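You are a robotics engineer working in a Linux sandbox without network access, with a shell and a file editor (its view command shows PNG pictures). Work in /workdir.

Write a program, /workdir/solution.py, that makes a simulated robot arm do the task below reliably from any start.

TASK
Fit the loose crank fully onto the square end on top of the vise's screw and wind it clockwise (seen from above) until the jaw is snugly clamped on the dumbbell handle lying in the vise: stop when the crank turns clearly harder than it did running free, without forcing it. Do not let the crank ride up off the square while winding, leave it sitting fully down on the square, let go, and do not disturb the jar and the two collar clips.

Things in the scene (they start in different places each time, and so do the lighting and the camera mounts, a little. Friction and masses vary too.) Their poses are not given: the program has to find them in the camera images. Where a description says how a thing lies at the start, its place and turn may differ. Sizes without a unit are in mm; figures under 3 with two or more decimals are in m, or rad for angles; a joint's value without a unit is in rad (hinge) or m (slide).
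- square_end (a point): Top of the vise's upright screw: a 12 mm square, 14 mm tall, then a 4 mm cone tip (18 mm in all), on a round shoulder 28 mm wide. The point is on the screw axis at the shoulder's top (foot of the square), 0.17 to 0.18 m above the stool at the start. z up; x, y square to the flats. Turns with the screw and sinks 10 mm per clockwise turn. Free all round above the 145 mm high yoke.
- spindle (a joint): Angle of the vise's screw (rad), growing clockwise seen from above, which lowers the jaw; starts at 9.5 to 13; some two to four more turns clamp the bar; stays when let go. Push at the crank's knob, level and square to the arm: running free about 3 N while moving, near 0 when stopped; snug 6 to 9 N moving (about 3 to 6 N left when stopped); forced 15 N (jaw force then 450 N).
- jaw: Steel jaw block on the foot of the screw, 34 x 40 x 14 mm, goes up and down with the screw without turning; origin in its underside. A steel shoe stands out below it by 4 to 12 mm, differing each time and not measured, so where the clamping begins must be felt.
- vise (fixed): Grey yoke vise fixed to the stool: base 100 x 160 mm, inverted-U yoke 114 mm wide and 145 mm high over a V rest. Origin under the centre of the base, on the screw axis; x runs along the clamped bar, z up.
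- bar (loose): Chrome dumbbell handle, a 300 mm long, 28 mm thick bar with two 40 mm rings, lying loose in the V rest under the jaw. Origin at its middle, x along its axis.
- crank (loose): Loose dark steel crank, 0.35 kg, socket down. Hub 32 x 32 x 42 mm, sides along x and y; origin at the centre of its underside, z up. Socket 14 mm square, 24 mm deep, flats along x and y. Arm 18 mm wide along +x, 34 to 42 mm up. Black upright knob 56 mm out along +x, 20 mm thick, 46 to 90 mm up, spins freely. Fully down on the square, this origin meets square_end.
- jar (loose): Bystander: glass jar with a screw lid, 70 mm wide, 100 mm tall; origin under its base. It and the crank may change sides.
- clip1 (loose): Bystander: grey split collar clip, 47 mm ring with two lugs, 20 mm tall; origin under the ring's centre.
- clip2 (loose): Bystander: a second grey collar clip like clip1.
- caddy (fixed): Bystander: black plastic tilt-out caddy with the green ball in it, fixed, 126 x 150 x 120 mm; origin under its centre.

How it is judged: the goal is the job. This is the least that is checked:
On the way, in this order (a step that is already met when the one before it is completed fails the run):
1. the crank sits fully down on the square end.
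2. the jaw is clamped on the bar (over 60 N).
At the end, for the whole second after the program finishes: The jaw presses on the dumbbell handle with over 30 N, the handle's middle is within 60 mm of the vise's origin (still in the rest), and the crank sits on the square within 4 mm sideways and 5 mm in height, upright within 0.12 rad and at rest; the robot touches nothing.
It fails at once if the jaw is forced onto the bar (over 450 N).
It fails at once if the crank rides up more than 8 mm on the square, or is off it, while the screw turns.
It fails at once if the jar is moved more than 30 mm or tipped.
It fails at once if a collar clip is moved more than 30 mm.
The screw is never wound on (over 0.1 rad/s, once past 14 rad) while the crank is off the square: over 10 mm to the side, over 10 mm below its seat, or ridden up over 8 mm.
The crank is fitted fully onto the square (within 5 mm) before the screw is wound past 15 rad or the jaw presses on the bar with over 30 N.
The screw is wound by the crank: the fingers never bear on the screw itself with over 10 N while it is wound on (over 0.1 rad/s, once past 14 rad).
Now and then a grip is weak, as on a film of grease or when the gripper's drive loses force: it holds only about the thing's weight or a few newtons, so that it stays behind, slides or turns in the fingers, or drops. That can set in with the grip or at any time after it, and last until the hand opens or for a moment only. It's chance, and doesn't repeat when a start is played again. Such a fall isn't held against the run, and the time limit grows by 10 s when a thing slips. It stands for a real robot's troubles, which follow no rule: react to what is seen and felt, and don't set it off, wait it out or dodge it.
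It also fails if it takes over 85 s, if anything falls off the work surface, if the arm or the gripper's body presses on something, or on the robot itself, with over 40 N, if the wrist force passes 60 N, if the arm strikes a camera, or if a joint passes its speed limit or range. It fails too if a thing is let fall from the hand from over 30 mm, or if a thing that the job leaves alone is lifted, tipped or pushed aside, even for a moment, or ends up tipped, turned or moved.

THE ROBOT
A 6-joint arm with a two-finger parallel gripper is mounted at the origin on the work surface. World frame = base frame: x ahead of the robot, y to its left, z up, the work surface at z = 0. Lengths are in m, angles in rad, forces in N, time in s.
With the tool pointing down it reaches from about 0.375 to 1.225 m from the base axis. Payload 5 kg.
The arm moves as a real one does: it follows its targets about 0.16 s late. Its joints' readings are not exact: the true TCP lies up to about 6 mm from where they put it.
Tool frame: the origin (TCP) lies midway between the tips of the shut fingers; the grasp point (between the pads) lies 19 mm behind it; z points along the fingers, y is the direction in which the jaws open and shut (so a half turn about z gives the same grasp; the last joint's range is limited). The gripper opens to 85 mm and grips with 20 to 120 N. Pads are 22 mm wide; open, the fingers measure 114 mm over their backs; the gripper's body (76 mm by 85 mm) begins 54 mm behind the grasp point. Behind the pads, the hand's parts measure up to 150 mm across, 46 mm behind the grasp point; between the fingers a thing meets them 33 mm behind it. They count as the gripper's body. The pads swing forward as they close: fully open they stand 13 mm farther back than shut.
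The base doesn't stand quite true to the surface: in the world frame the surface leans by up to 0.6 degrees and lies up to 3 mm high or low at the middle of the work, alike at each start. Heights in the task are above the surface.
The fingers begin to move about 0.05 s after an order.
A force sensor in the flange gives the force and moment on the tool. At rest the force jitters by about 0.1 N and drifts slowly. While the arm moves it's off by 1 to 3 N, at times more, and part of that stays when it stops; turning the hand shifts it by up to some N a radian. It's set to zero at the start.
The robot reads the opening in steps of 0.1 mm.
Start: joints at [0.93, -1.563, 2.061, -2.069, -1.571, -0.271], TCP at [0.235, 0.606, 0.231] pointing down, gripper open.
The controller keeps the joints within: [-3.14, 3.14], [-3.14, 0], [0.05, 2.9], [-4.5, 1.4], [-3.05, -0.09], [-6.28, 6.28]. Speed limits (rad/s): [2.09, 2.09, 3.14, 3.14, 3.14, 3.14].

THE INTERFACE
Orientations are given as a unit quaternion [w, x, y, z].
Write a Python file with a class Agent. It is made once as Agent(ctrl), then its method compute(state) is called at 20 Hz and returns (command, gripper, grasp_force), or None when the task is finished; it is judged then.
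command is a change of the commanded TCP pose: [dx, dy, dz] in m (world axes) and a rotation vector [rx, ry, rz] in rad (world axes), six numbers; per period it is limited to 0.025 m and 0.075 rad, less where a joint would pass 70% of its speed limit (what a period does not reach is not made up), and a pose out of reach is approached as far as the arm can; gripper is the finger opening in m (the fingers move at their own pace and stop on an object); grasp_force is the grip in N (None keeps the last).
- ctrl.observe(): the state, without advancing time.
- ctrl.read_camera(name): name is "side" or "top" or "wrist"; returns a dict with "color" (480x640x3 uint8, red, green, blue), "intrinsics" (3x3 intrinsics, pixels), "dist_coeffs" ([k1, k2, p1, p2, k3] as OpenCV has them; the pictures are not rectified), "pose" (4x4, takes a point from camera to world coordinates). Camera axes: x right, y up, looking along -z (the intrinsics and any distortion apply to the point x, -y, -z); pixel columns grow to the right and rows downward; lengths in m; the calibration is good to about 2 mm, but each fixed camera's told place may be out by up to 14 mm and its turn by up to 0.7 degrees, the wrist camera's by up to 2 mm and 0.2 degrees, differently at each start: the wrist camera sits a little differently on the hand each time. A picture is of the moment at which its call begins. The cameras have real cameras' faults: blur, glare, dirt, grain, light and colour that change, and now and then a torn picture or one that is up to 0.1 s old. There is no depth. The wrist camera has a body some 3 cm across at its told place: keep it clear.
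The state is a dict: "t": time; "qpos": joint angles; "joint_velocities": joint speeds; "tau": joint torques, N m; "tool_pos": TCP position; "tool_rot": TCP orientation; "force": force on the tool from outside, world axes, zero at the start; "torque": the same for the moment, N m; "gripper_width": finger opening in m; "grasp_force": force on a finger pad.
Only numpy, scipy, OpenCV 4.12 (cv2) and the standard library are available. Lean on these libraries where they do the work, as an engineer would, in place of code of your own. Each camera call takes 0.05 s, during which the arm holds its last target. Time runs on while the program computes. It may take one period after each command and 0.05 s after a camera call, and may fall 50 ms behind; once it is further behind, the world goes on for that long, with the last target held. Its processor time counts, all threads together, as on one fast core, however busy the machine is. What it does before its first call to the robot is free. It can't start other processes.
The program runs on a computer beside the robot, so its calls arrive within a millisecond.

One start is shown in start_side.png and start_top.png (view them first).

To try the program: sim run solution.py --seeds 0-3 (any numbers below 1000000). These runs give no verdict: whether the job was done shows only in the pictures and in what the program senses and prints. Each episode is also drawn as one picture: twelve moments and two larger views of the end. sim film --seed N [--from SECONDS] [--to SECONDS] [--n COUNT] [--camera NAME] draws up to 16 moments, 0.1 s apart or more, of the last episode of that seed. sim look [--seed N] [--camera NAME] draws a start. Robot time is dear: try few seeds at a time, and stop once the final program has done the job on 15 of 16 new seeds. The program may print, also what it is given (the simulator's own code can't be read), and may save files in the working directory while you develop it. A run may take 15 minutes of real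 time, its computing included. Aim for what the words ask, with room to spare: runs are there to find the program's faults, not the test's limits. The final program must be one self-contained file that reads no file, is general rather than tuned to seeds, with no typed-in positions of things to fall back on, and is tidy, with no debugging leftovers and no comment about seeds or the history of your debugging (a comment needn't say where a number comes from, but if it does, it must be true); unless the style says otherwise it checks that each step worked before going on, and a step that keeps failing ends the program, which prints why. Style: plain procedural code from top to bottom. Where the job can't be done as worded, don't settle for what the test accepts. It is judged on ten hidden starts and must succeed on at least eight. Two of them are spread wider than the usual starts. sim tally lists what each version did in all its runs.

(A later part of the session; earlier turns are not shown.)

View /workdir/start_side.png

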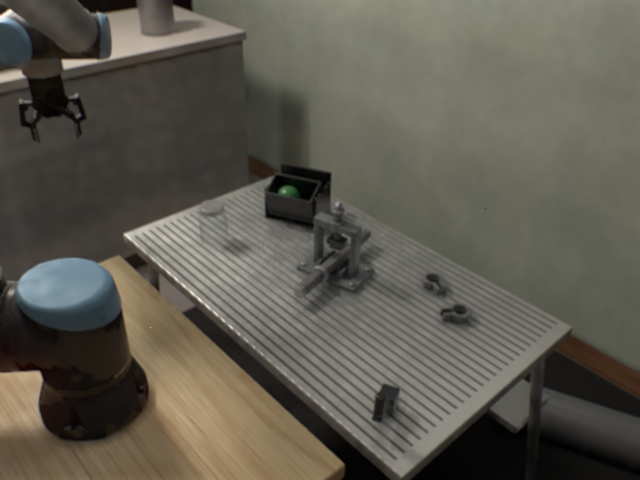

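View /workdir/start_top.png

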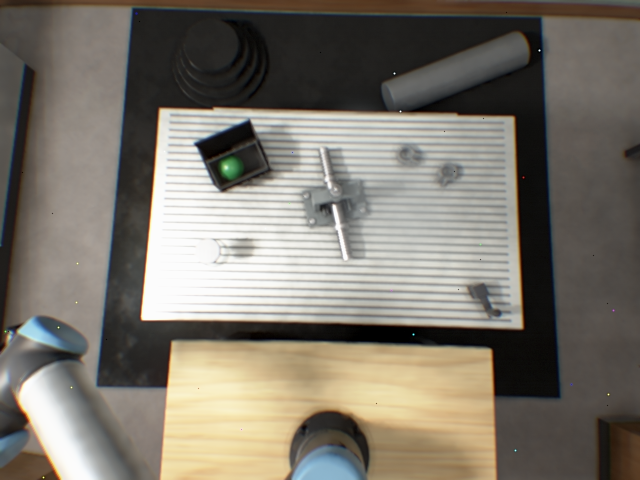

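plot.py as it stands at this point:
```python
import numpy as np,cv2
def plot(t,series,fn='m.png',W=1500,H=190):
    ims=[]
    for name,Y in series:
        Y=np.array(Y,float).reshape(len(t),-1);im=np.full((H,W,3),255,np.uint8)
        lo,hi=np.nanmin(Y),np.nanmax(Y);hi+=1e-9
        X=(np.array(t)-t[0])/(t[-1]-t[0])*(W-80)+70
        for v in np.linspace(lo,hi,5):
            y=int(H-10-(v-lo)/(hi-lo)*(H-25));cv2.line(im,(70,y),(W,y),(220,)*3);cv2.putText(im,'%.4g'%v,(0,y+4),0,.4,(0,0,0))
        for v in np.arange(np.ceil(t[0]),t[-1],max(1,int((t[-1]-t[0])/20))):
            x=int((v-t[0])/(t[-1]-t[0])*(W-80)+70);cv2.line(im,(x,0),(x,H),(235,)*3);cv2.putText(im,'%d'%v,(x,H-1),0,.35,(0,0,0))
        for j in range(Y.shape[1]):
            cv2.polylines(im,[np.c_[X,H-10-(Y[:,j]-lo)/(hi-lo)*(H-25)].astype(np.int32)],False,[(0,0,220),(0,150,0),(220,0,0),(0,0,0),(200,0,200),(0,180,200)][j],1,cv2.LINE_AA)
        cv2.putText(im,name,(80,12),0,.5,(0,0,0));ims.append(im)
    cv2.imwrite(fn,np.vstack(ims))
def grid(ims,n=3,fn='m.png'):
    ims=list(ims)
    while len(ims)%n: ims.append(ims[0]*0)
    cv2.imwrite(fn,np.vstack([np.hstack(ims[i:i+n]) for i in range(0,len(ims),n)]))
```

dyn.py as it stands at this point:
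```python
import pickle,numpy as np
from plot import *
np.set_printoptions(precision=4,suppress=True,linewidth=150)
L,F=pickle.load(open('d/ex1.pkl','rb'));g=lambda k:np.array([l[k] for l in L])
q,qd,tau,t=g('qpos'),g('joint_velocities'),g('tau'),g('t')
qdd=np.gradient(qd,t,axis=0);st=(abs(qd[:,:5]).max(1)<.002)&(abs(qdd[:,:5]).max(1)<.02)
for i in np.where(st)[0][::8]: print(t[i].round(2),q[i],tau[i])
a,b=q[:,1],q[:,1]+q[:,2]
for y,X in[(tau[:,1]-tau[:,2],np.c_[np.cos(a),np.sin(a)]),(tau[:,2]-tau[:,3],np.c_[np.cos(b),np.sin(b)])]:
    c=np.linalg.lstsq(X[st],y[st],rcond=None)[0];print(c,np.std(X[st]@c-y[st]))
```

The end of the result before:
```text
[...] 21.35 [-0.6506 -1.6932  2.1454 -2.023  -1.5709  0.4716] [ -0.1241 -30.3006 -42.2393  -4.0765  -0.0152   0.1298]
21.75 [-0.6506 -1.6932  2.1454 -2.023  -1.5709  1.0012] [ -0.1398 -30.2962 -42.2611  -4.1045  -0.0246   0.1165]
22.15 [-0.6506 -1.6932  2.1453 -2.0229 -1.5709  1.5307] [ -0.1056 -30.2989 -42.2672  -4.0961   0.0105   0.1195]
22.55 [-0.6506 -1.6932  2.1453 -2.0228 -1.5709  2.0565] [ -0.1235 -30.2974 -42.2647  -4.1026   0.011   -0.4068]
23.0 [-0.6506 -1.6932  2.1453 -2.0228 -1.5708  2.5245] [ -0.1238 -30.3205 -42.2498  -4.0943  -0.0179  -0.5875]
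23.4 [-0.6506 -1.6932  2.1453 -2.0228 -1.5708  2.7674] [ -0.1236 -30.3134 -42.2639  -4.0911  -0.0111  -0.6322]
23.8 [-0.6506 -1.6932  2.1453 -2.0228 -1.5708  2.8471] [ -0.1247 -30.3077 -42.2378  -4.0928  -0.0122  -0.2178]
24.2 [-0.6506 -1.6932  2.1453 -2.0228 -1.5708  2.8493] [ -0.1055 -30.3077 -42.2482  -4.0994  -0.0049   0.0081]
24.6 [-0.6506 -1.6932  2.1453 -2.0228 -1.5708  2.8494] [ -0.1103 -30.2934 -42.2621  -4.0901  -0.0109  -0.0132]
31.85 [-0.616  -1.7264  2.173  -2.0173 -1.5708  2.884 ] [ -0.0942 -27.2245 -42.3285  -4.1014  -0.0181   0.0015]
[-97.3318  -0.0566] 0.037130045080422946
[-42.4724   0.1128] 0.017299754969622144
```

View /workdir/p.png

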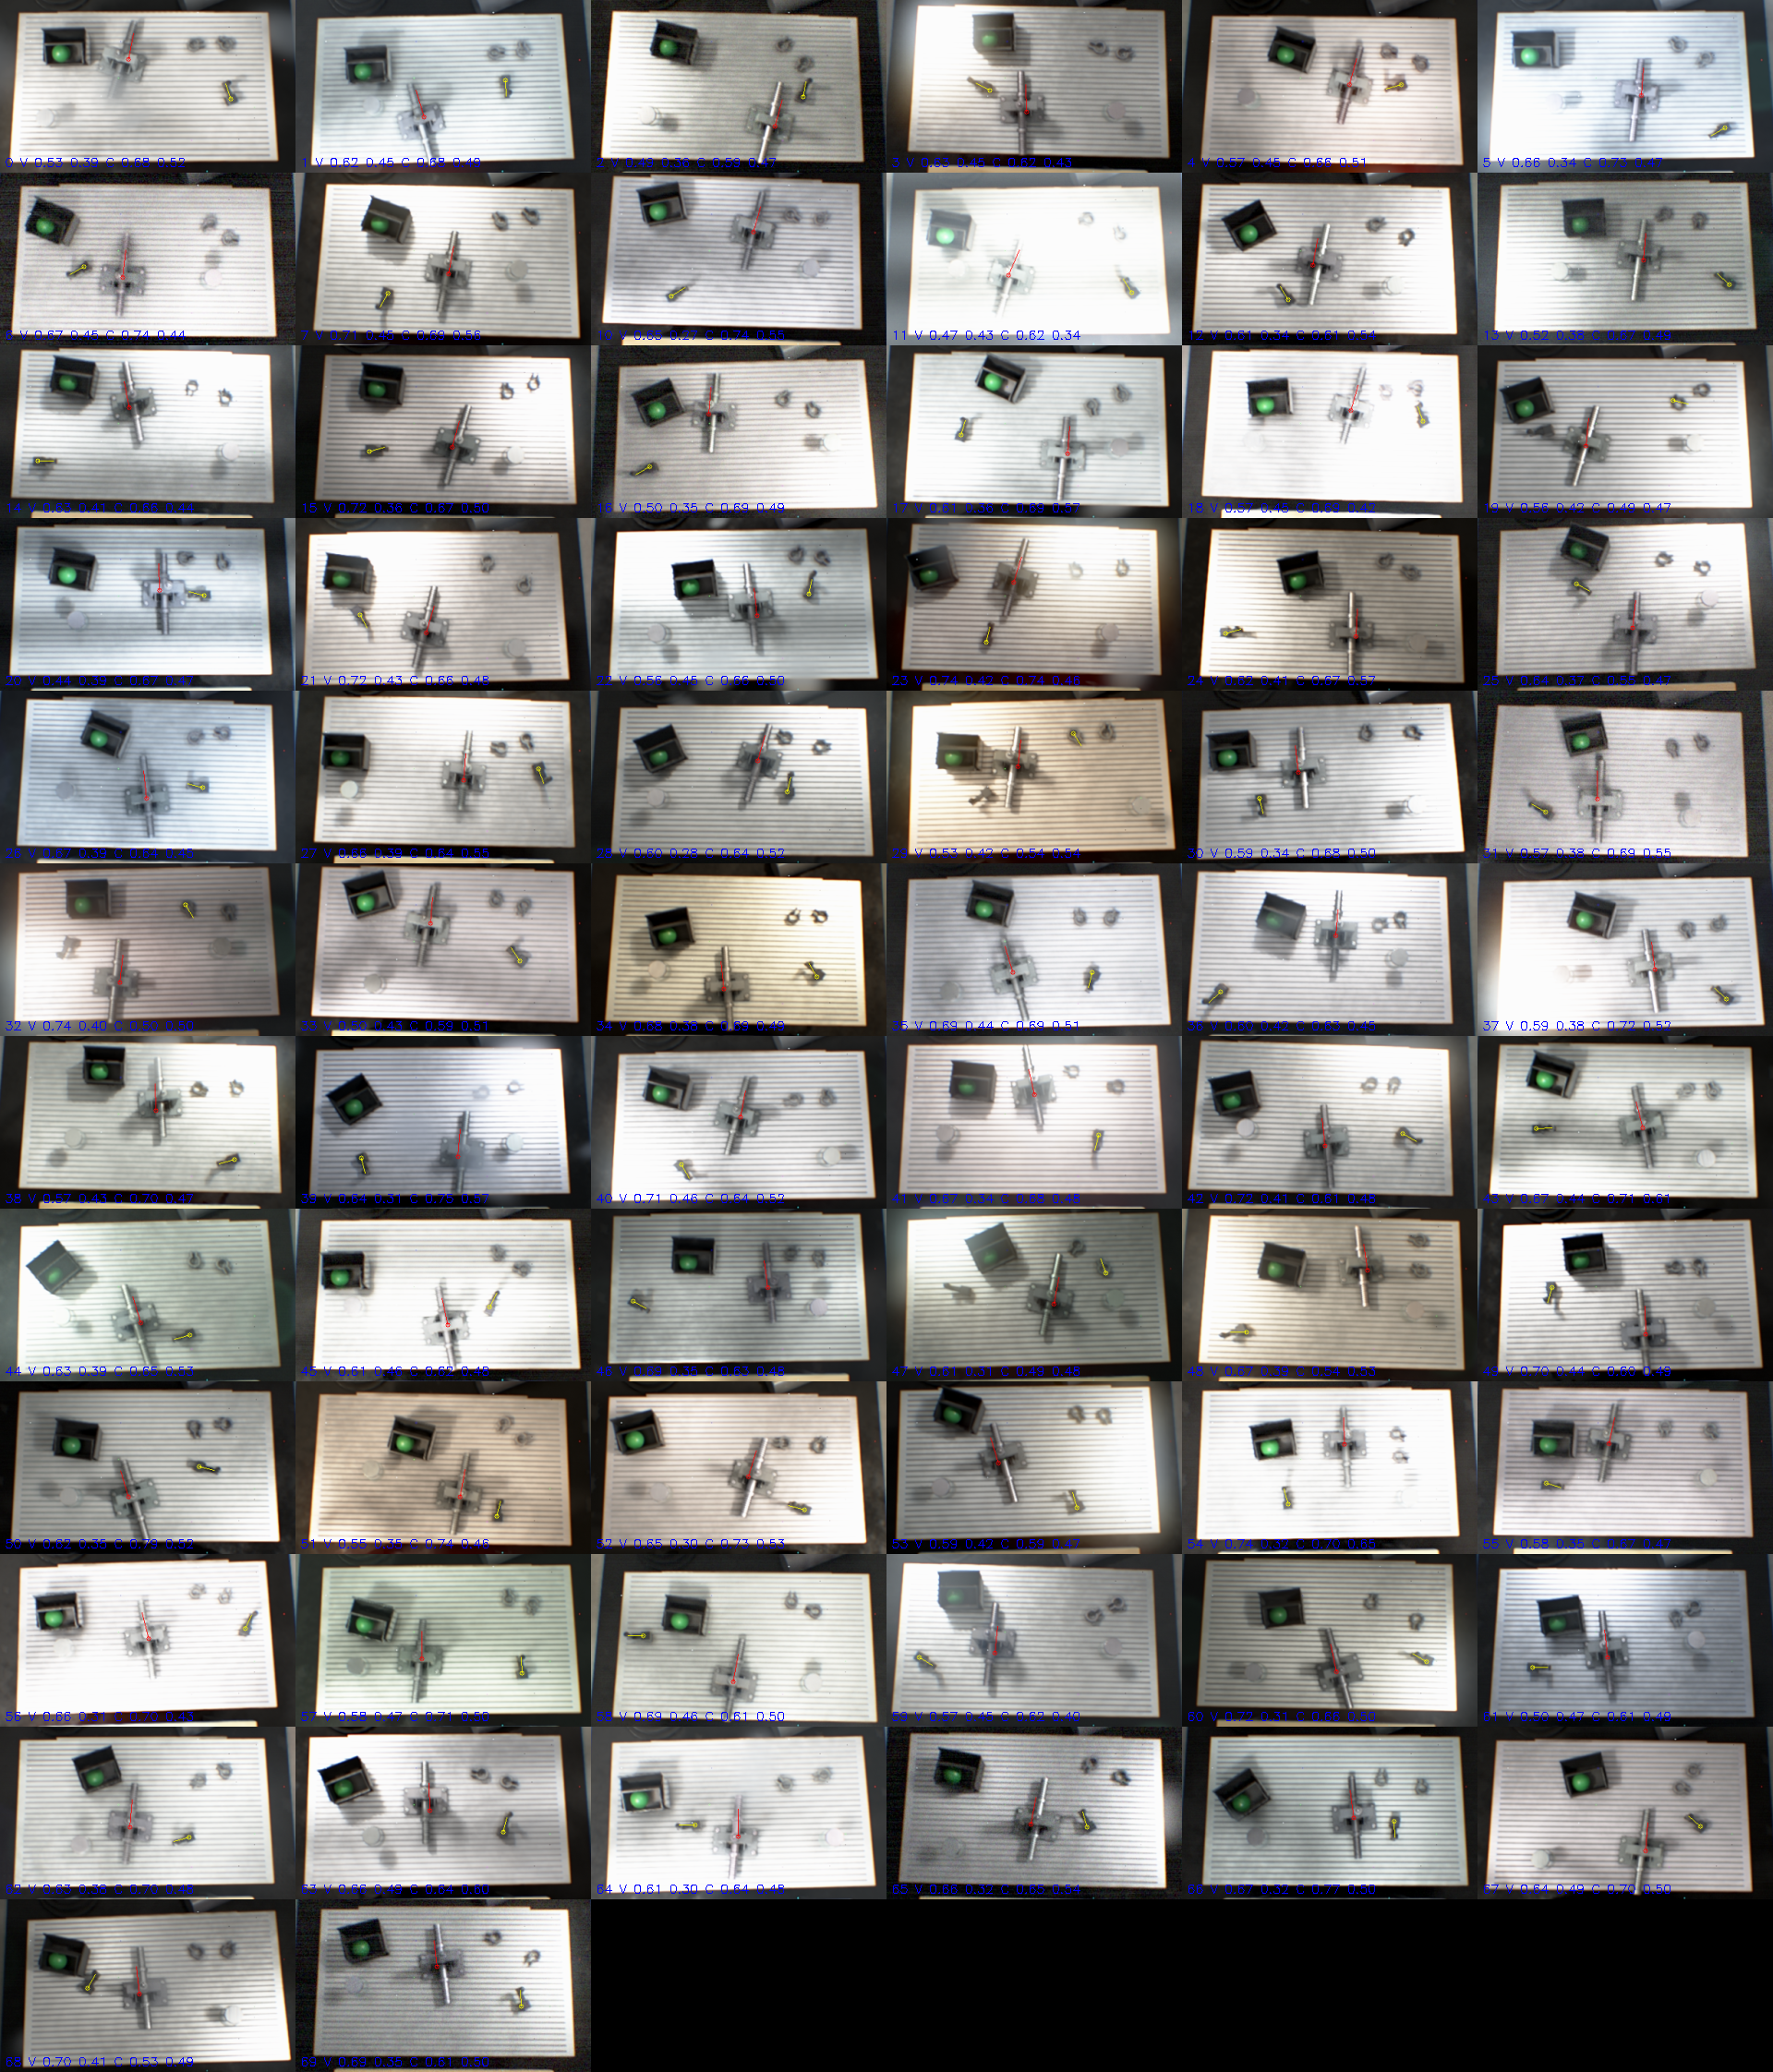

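```bash
cd /workdir; cat > base.py <<'E'

# ---------------------------------------------------------------- arm
DH_D = (0.181, 0, 0, 0.174, 0.12, 0.29)
DH_A = (0, -0.613, -0.571, 0, 0, 0)
DH_ALPHA = (np.pi / 2, 0, 0, np.pi / 2, -np.pi / 2, 0)
def raw_wrench(state):
    q = state["qpos"]
    frame, columns = np.diag([-1.0, -1, 1, 1]), []
    for angle, d, a, alpha in zip(q, DH_D, DH_A, DH_ALPHA):
        columns.append(np.r_[np.cross(frame[:3, 2], state["tool_pos"] - frame[:3, 3]), frame[:3, 2]])
        link = np.eye(4)
        link[:3, :3] = rot_z(angle) @ Rotation.from_euler("x", alpha).as_matrix()
        link[:3, 3] = rot_z(angle) @ [a, 0, d]
        frame = frame @ link
    elbow = -4.1 - 42.45 * np.cos(q[1] + q[2])
    own = np.array([0, elbow - 97.3 * np.cos(q[1]), elbow, -4.1, 0, 0]) + 0.1 * state["joint_velocities"]
    return np.linalg.solve(columns, own - state["tau"])
E
cat > ex2b.py <<'E'
import pickle
LOG=[];FR=[]
np.set_printoptions(precision=4,suppress=True)
class Agent:
    def __init__(s,c): s.c=c; s.g=None
    def compute(s,st):
        s.st=st
        if s.g is None:
            s.p=st['tool_pos'].copy(); s.y=st['qpos'][0]-st['qpos'][5]; s.tag='';s.w=.085; s.g=s.job();s.tare=0
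        s.W=raw_wrench(st)-s.tare
        LOG.append(dict(st,tag=s.tag,p=s.p.copy(),y=s.y,W=s.W))
        r=next(s.g,None)
        if r is None: pickle.dump((LOG,FR),open('d/ex2.pkl','wb'))
        return r
    def step(s,p,y):
        c=np.r_[p-s.p,0,0,y-s.y]; s.p=np.array(p);s.y=y
        return c,s.w,80
    def move(s,p,y,v=.4,w=1.3,wait=8):
        p=np.array(p,float);p0=s.p.copy();y0=s.y
        n=int(max(np.linalg.norm(p-p0)/v*1.3,abs(y-y0)/w*1.25,.5)*20)
        t=np.linspace(0,1,n);vv=np.minimum(1,np.minimum(t,1-t)/.2+.05);u=np.cumsum(vv)/vv.sum()
        for k in u: yield s.step(p0+(p-p0)*k,y0+(y-y0)*k)
        for k in range(wait): yield s.step(p,y)
    def snap(s,n='wrist'):
        f=s.c.read_camera(n);f['st']=s.c.observe();FR.append(f);return make_view([f])
    def job(s):
        V,C=survey(s.snap('top'));V=V[0];C=C[0]
        def at(c,z,y,b): return [c[0]-b*np.cos(y),c[1]-b*np.sin(y),z],y
        y=V[3]+np.pi/2;fit=[]
        for k in range(2):
            yield from s.move(*at(V,.25,y+k*np.pi,.03));v=s.snap()
            sc,V=refine(v,VISE,search(v,VISE,V,.05,V[3]+np.arange(-.24,.25,.06),False),False,True);print(sc,V);fit.append(V)
        V=np.mean(fit,0);off=rot_z(-y)@(V-fit[0])[:3];off[2]=0
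        y=C[3]+np.pi*np.round((s.y-.6-C[3])/np.pi)
        yield from s.move(*at(C,.24,y,.05));v=s.snap();C[2]=V[2]
        sc,C=refine(v,CRANK,search(v,CRANK,C,.07,np.arange(-3.14,3.14,.15),True),True,False);print(sc,C,off)
        C[:3]+=rot_z(y)@off
        y=C[3]+np.pi*np.round((y-C[3])/np.pi)
        yield from s.move(C[:3]+[0,0,.11],y);v=s.snap()
        sc,C2=refine(v,CRANK,[C],True,False);print(sc,C2[:3]+rot_z(y)@off,C2[3])
        s.w=.06
        yield from s.move(C[:3]+[0,0,.01],y,v=.15)
        s.w=0;s.tag='g'
        yield from s.move(s.p,y,wait=4);s.snap()
        yield from s.move(C[:3]+[0,0,.23],y,v=.25,wait=0)
        y=np.arctan2(V[1],V[0])-.27+4.3
        yield from s.move(V[:3]+[0,0,.23],y,wait=0)
        yield from s.move(V[:3]+[0,0,.21],y,wait=12);s.snap()
        s.tare=s.W+s.tare;s.tag='d'
        yield s.step(s.p,s.y)
        while s.W[2]<8 and s.p[2]>.17: yield s.step(s.p+[0,0,-.0002],s.y)
        print(s.st['tool_pos'],s.W)
        for k in range(15): yield s.step(s.p,s.y)
        s.tag='r'
        for k in range(110):
            if abs(s.W[:3]).max()>45:break
            yield s.step(s.p+np.clip((s.W[:3]-[0,0,8])*1.5e-5,-3e-4,3e-4),s.y+(.025 if k<68 else 0))
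        s.snap()
E
cat vis.py base.py ex2b.py > ex2.py; sim run ex2.py --seeds 0; python3 -c "
from plot import *;import pickle
L,F=pickle.load(open('d/ex2.pkl','rb'))
grid([f['color'][...,::-1] for f in F[2:]])
g=lambda k:np.array([l[k] for l in L if l['tag'] in ['d','r']])
plot(g('t'),[('F',g('force')),('W',g('W')[:,:3]),('WT',g('W')[:,3:]),('z',np.c_[g('tool_pos')[:,2],g('p')[:,2]]),('xy',np.c_[g('tool_pos')[:,:2]-g('p')[0,:2],g('p')[:,:2]-g('p')[0,:2]]),('q6',g('qpos')[:,5]),('gf',g('grasp_force'))],'p.png')
print([(round(l['gripper_width'],4),round(l['grasp_force'],1)) for l in L if l['tag']=='g'][:25])
"
```

View /workdir/m.png

View /workdir/p.png

```text
seed 0: ran (26.44 s, 0.79 s of it while the program computed)
  peaks (forces smoothed over 0.04 s; joint_speed as a share of its limit): {'wrist_N': 9.62, 'joint_speed': 0.39}
  printed:
    0.326887309551239 [ 0.6582  0.0811  0.0005 -0.2833]
    0.4005770683288574 [ 0.6611  0.0829 -0.0015 -0.2914]
    0.36859333515167236 [ 0.5242 -0.3197 -0.0005  0.434 ] [ 0.0012 -0.0012  0.    ]
    0.39713865518569946 [ 0.5224 -0.318  -0.0005] 0.41764882308344975
    [0.6598 0.0819 0.197 ] [-2.0999 -0.0007  9.3028 -0.0888  0.0724 -0.0247]
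seed 0 drawn, picture: /workdir/pics/film_3_0.png
1 run
[(0.0601, 0.0), (0.0542, 0.0), (0.0468, 0.0), (0.0393, 0.0), (0.0318, 12.0), (0.0311, 80.1), (0.0311, 80.5), (0.0311, 80.5), (0.0311, 80.5), (0.0311, 80.5), (0.0311, 80.5), (0.0311, 80.5), (0.0311, 80.5), (0.0311, 80.5), (0.0311, 80.5), (0.0311, 80.3), (0.0311, 80.0), (0.0311, 79.9), (0.0311, 79.9), (0.0311, 79.9), (0.0311, 79.9), (0.0311, 79.9), (0.0311, 79.9), (0.0311, 79.9), (0.0311, 79.9)]
```

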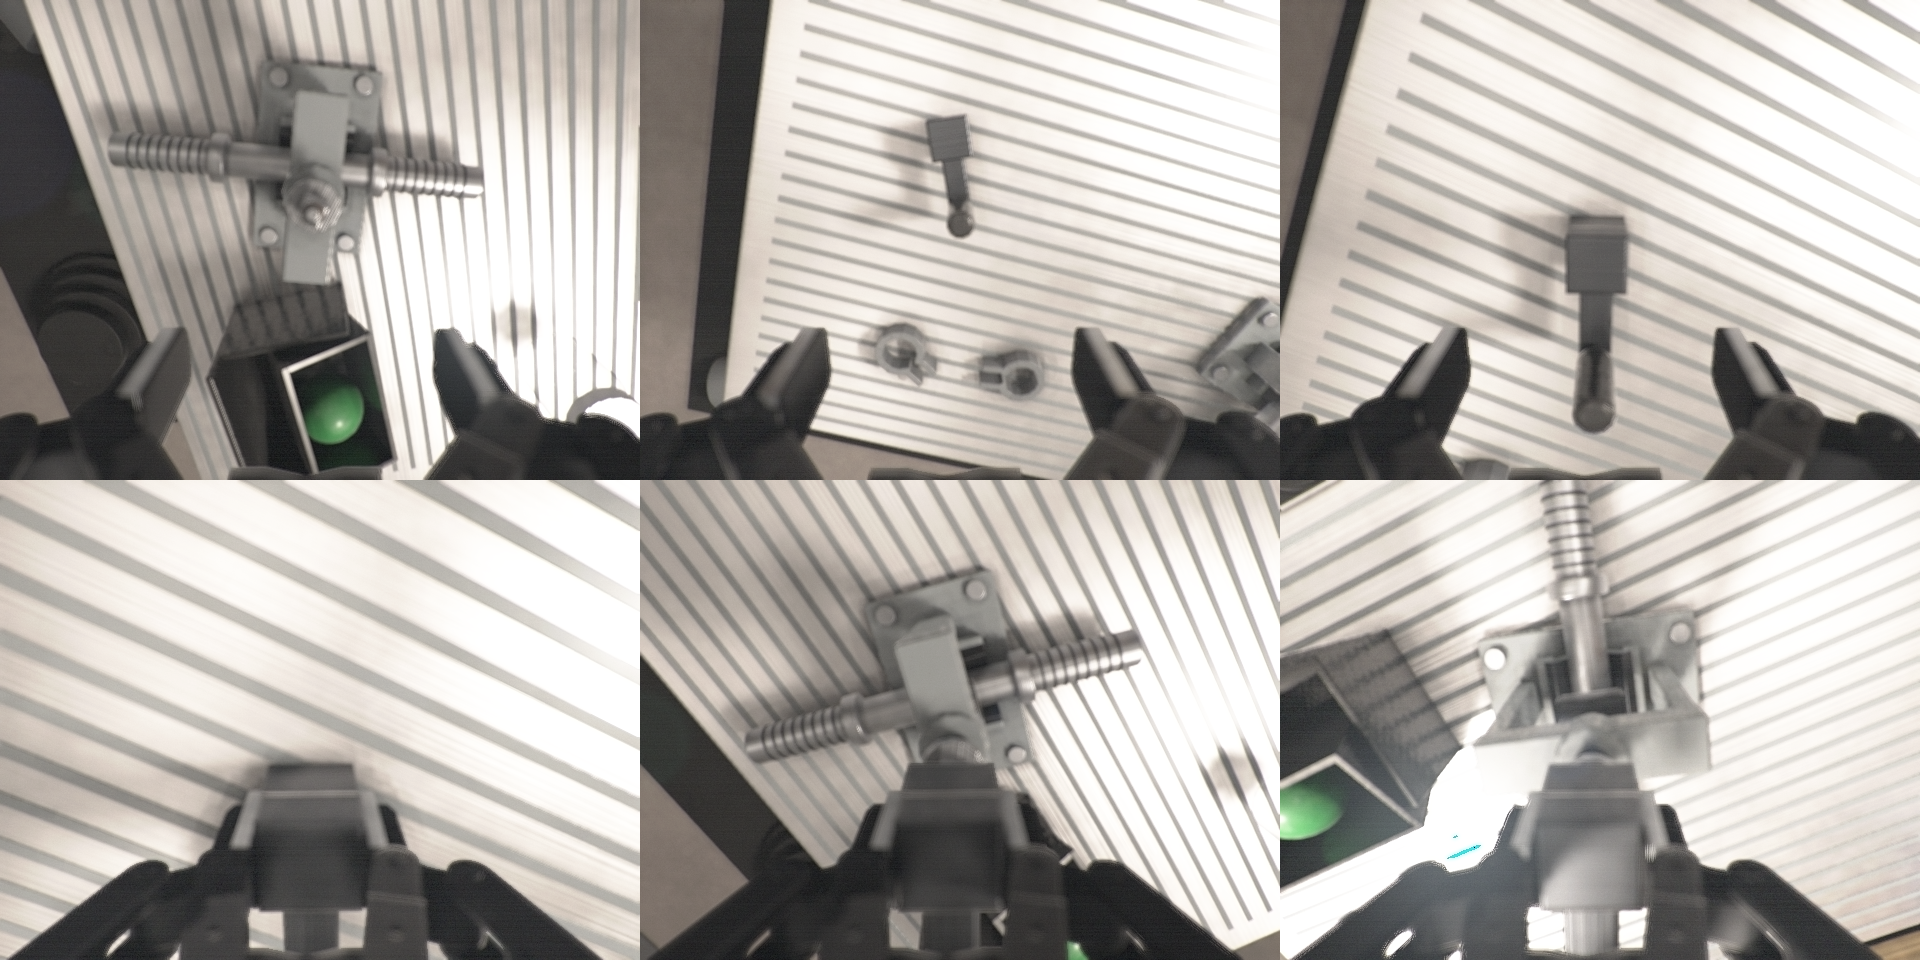

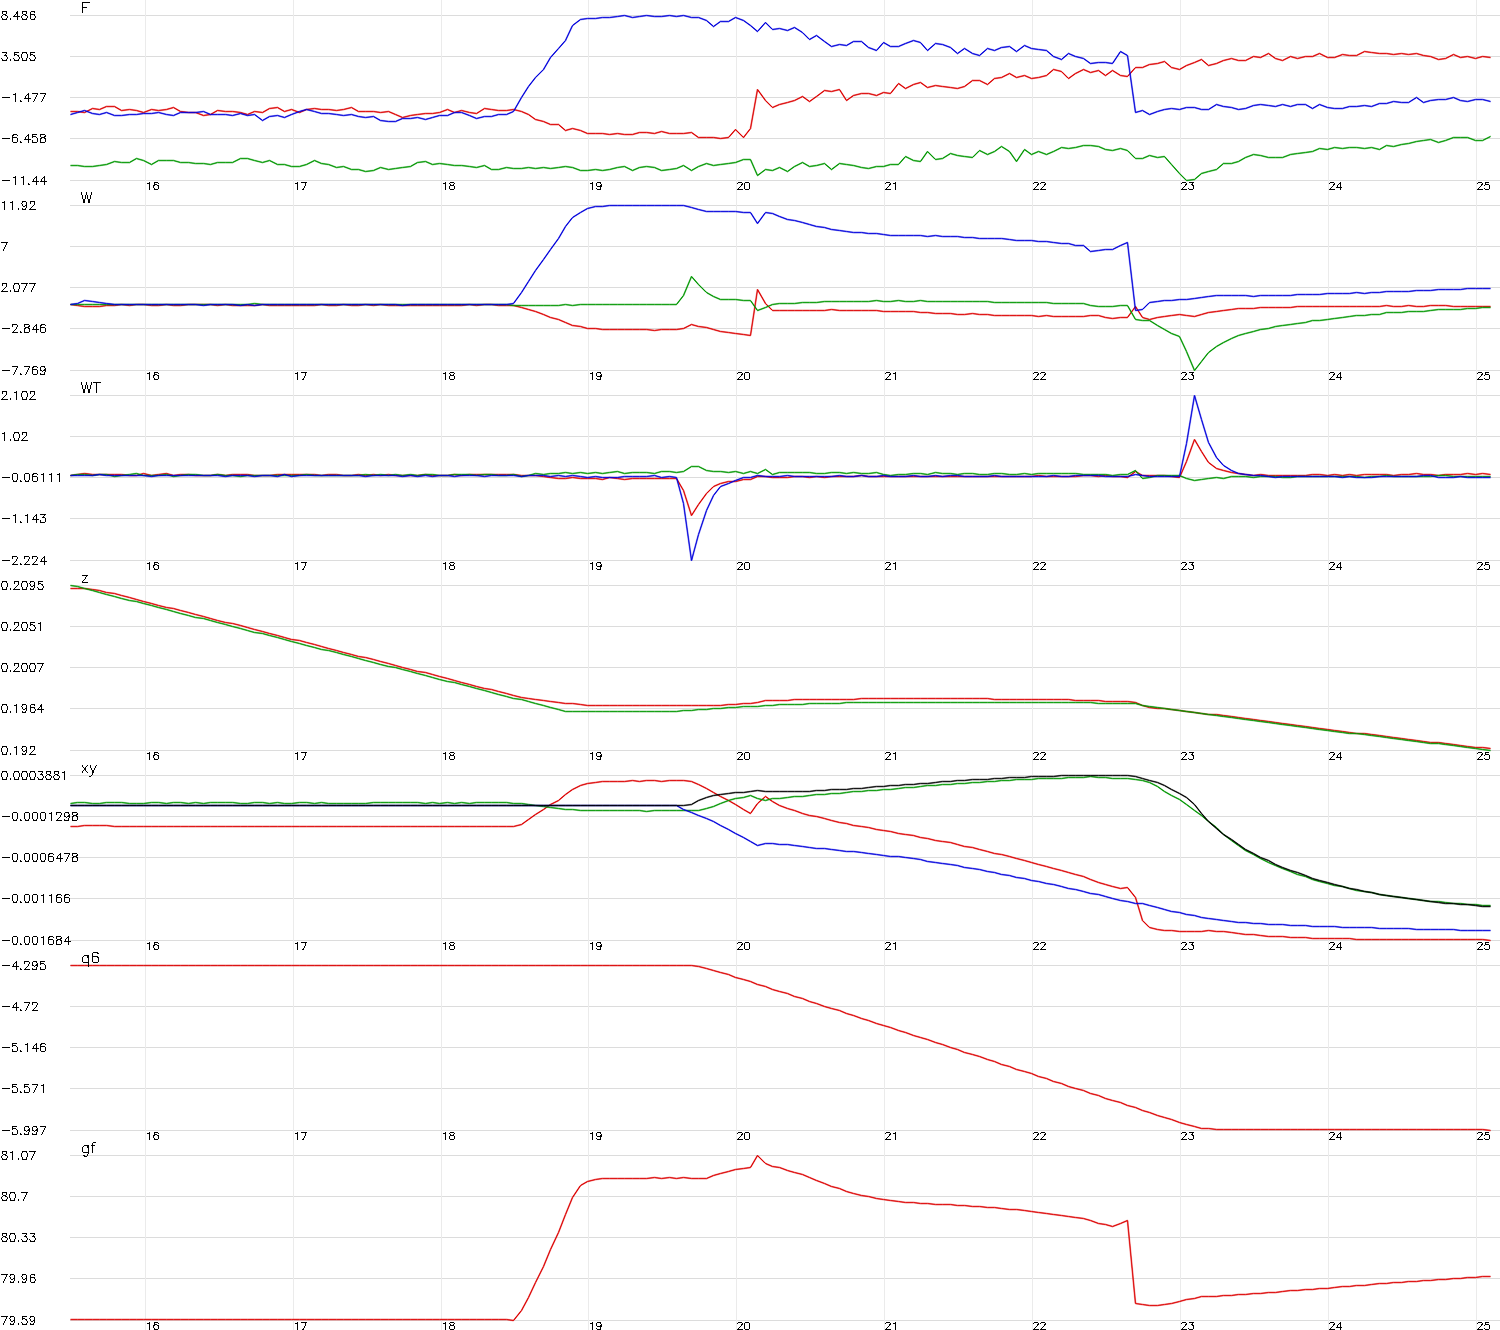

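```bash
cd /workdir; cat > dyn.py <<'E'
import pickle,numpy as np
np.set_printoptions(precision=4,suppress=True,linewidth=150)
for fn in ['ex1','ex2']:
  L,F=pickle.load(open(f'd/{fn}.pkl','rb'));g=lambda k:np.array([l[k] for l in L])
  qd,tau,t=g('joint_velocities')[:,5],g('tau')[:,5],g('t');q=g('qpos')[:,5]
  ok=np.array([l['tag'] in('spin','r') for l in L])
  for n in (2,3,4):
    X=np.c_[tuple(np.roll(qd,i) for i in range(n))];c=np.linalg.lstsq(X[ok],tau[ok],rcond=None)[0];r=(X@c-tau)[ok];print(fn,c,c.sum(),r.std(),abs(r).max())
  i=np.where(ok)[0][:12];print(np.c_[t[i],qd[i],tau[i]])
E
python3 dyn.py
```

```text
ex1 [ 13.1112 -13.0151] 0.09612887718915175 0.030824986882756054 0.19393402434708057
ex1 [ 18.4101 -23.6579   5.3479] 0.10010421173912665 0.023001899583177943 0.11671534074030654
ex1 [ 18.6363 -24.4371   6.2328  -0.332 ] 0.10002559336108696 0.02298013374490162 0.113512596525158
[[17.15    0.0003  0.1321]
 [17.2     0.018   0.4249]
 [17.25    0.0548  0.5288]
 [17.3     0.0976  0.5941]
 [17.35    0.1452  0.6395]
 [17.4     0.1934  0.6727]
 [17.45    0.244   0.6773]
 [17.5     0.2937  0.699 ]
 [17.55    0.3452  0.6847]
 [17.6     0.395   0.686 ]
 [17.65    0.4469  0.7174]
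 [17.7     0.4973  0.7057]]
ex2 [ 12.3886 -12.2981] 0.09048936368894722 0.11442975361150802 0.7134778420316024
ex2 [ 15.3048 -18.9236   3.7307] 0.11191385355365124 0.09014214679524252 0.6952501107710781
ex2 [ 15.6564 -20.3877   5.9133  -1.0742] 0.10776408358205414 0.08777288608639017 0.6903376763078003
[[19.6417 -0.009  -0.7201]
 [19.6917 -0.1539 -2.2245]
 [19.7417 -0.2967 -1.5698]
 [19.7917 -0.3864 -0.9501]
 [19.8417 -0.4372 -0.555 ]
 [19.8917 -0.4651 -0.3418]
 [19.9417 -0.4798 -0.2418]
 [19.9917 -0.4883 -0.1682]
 [20.0417 -0.4923 -0.099 ]
 [20.0917 -0.4951 -0.0985]
 [20.1417 -0.4956 -0.0478]
 [20.1917 -0.4974 -0.0581]]
```

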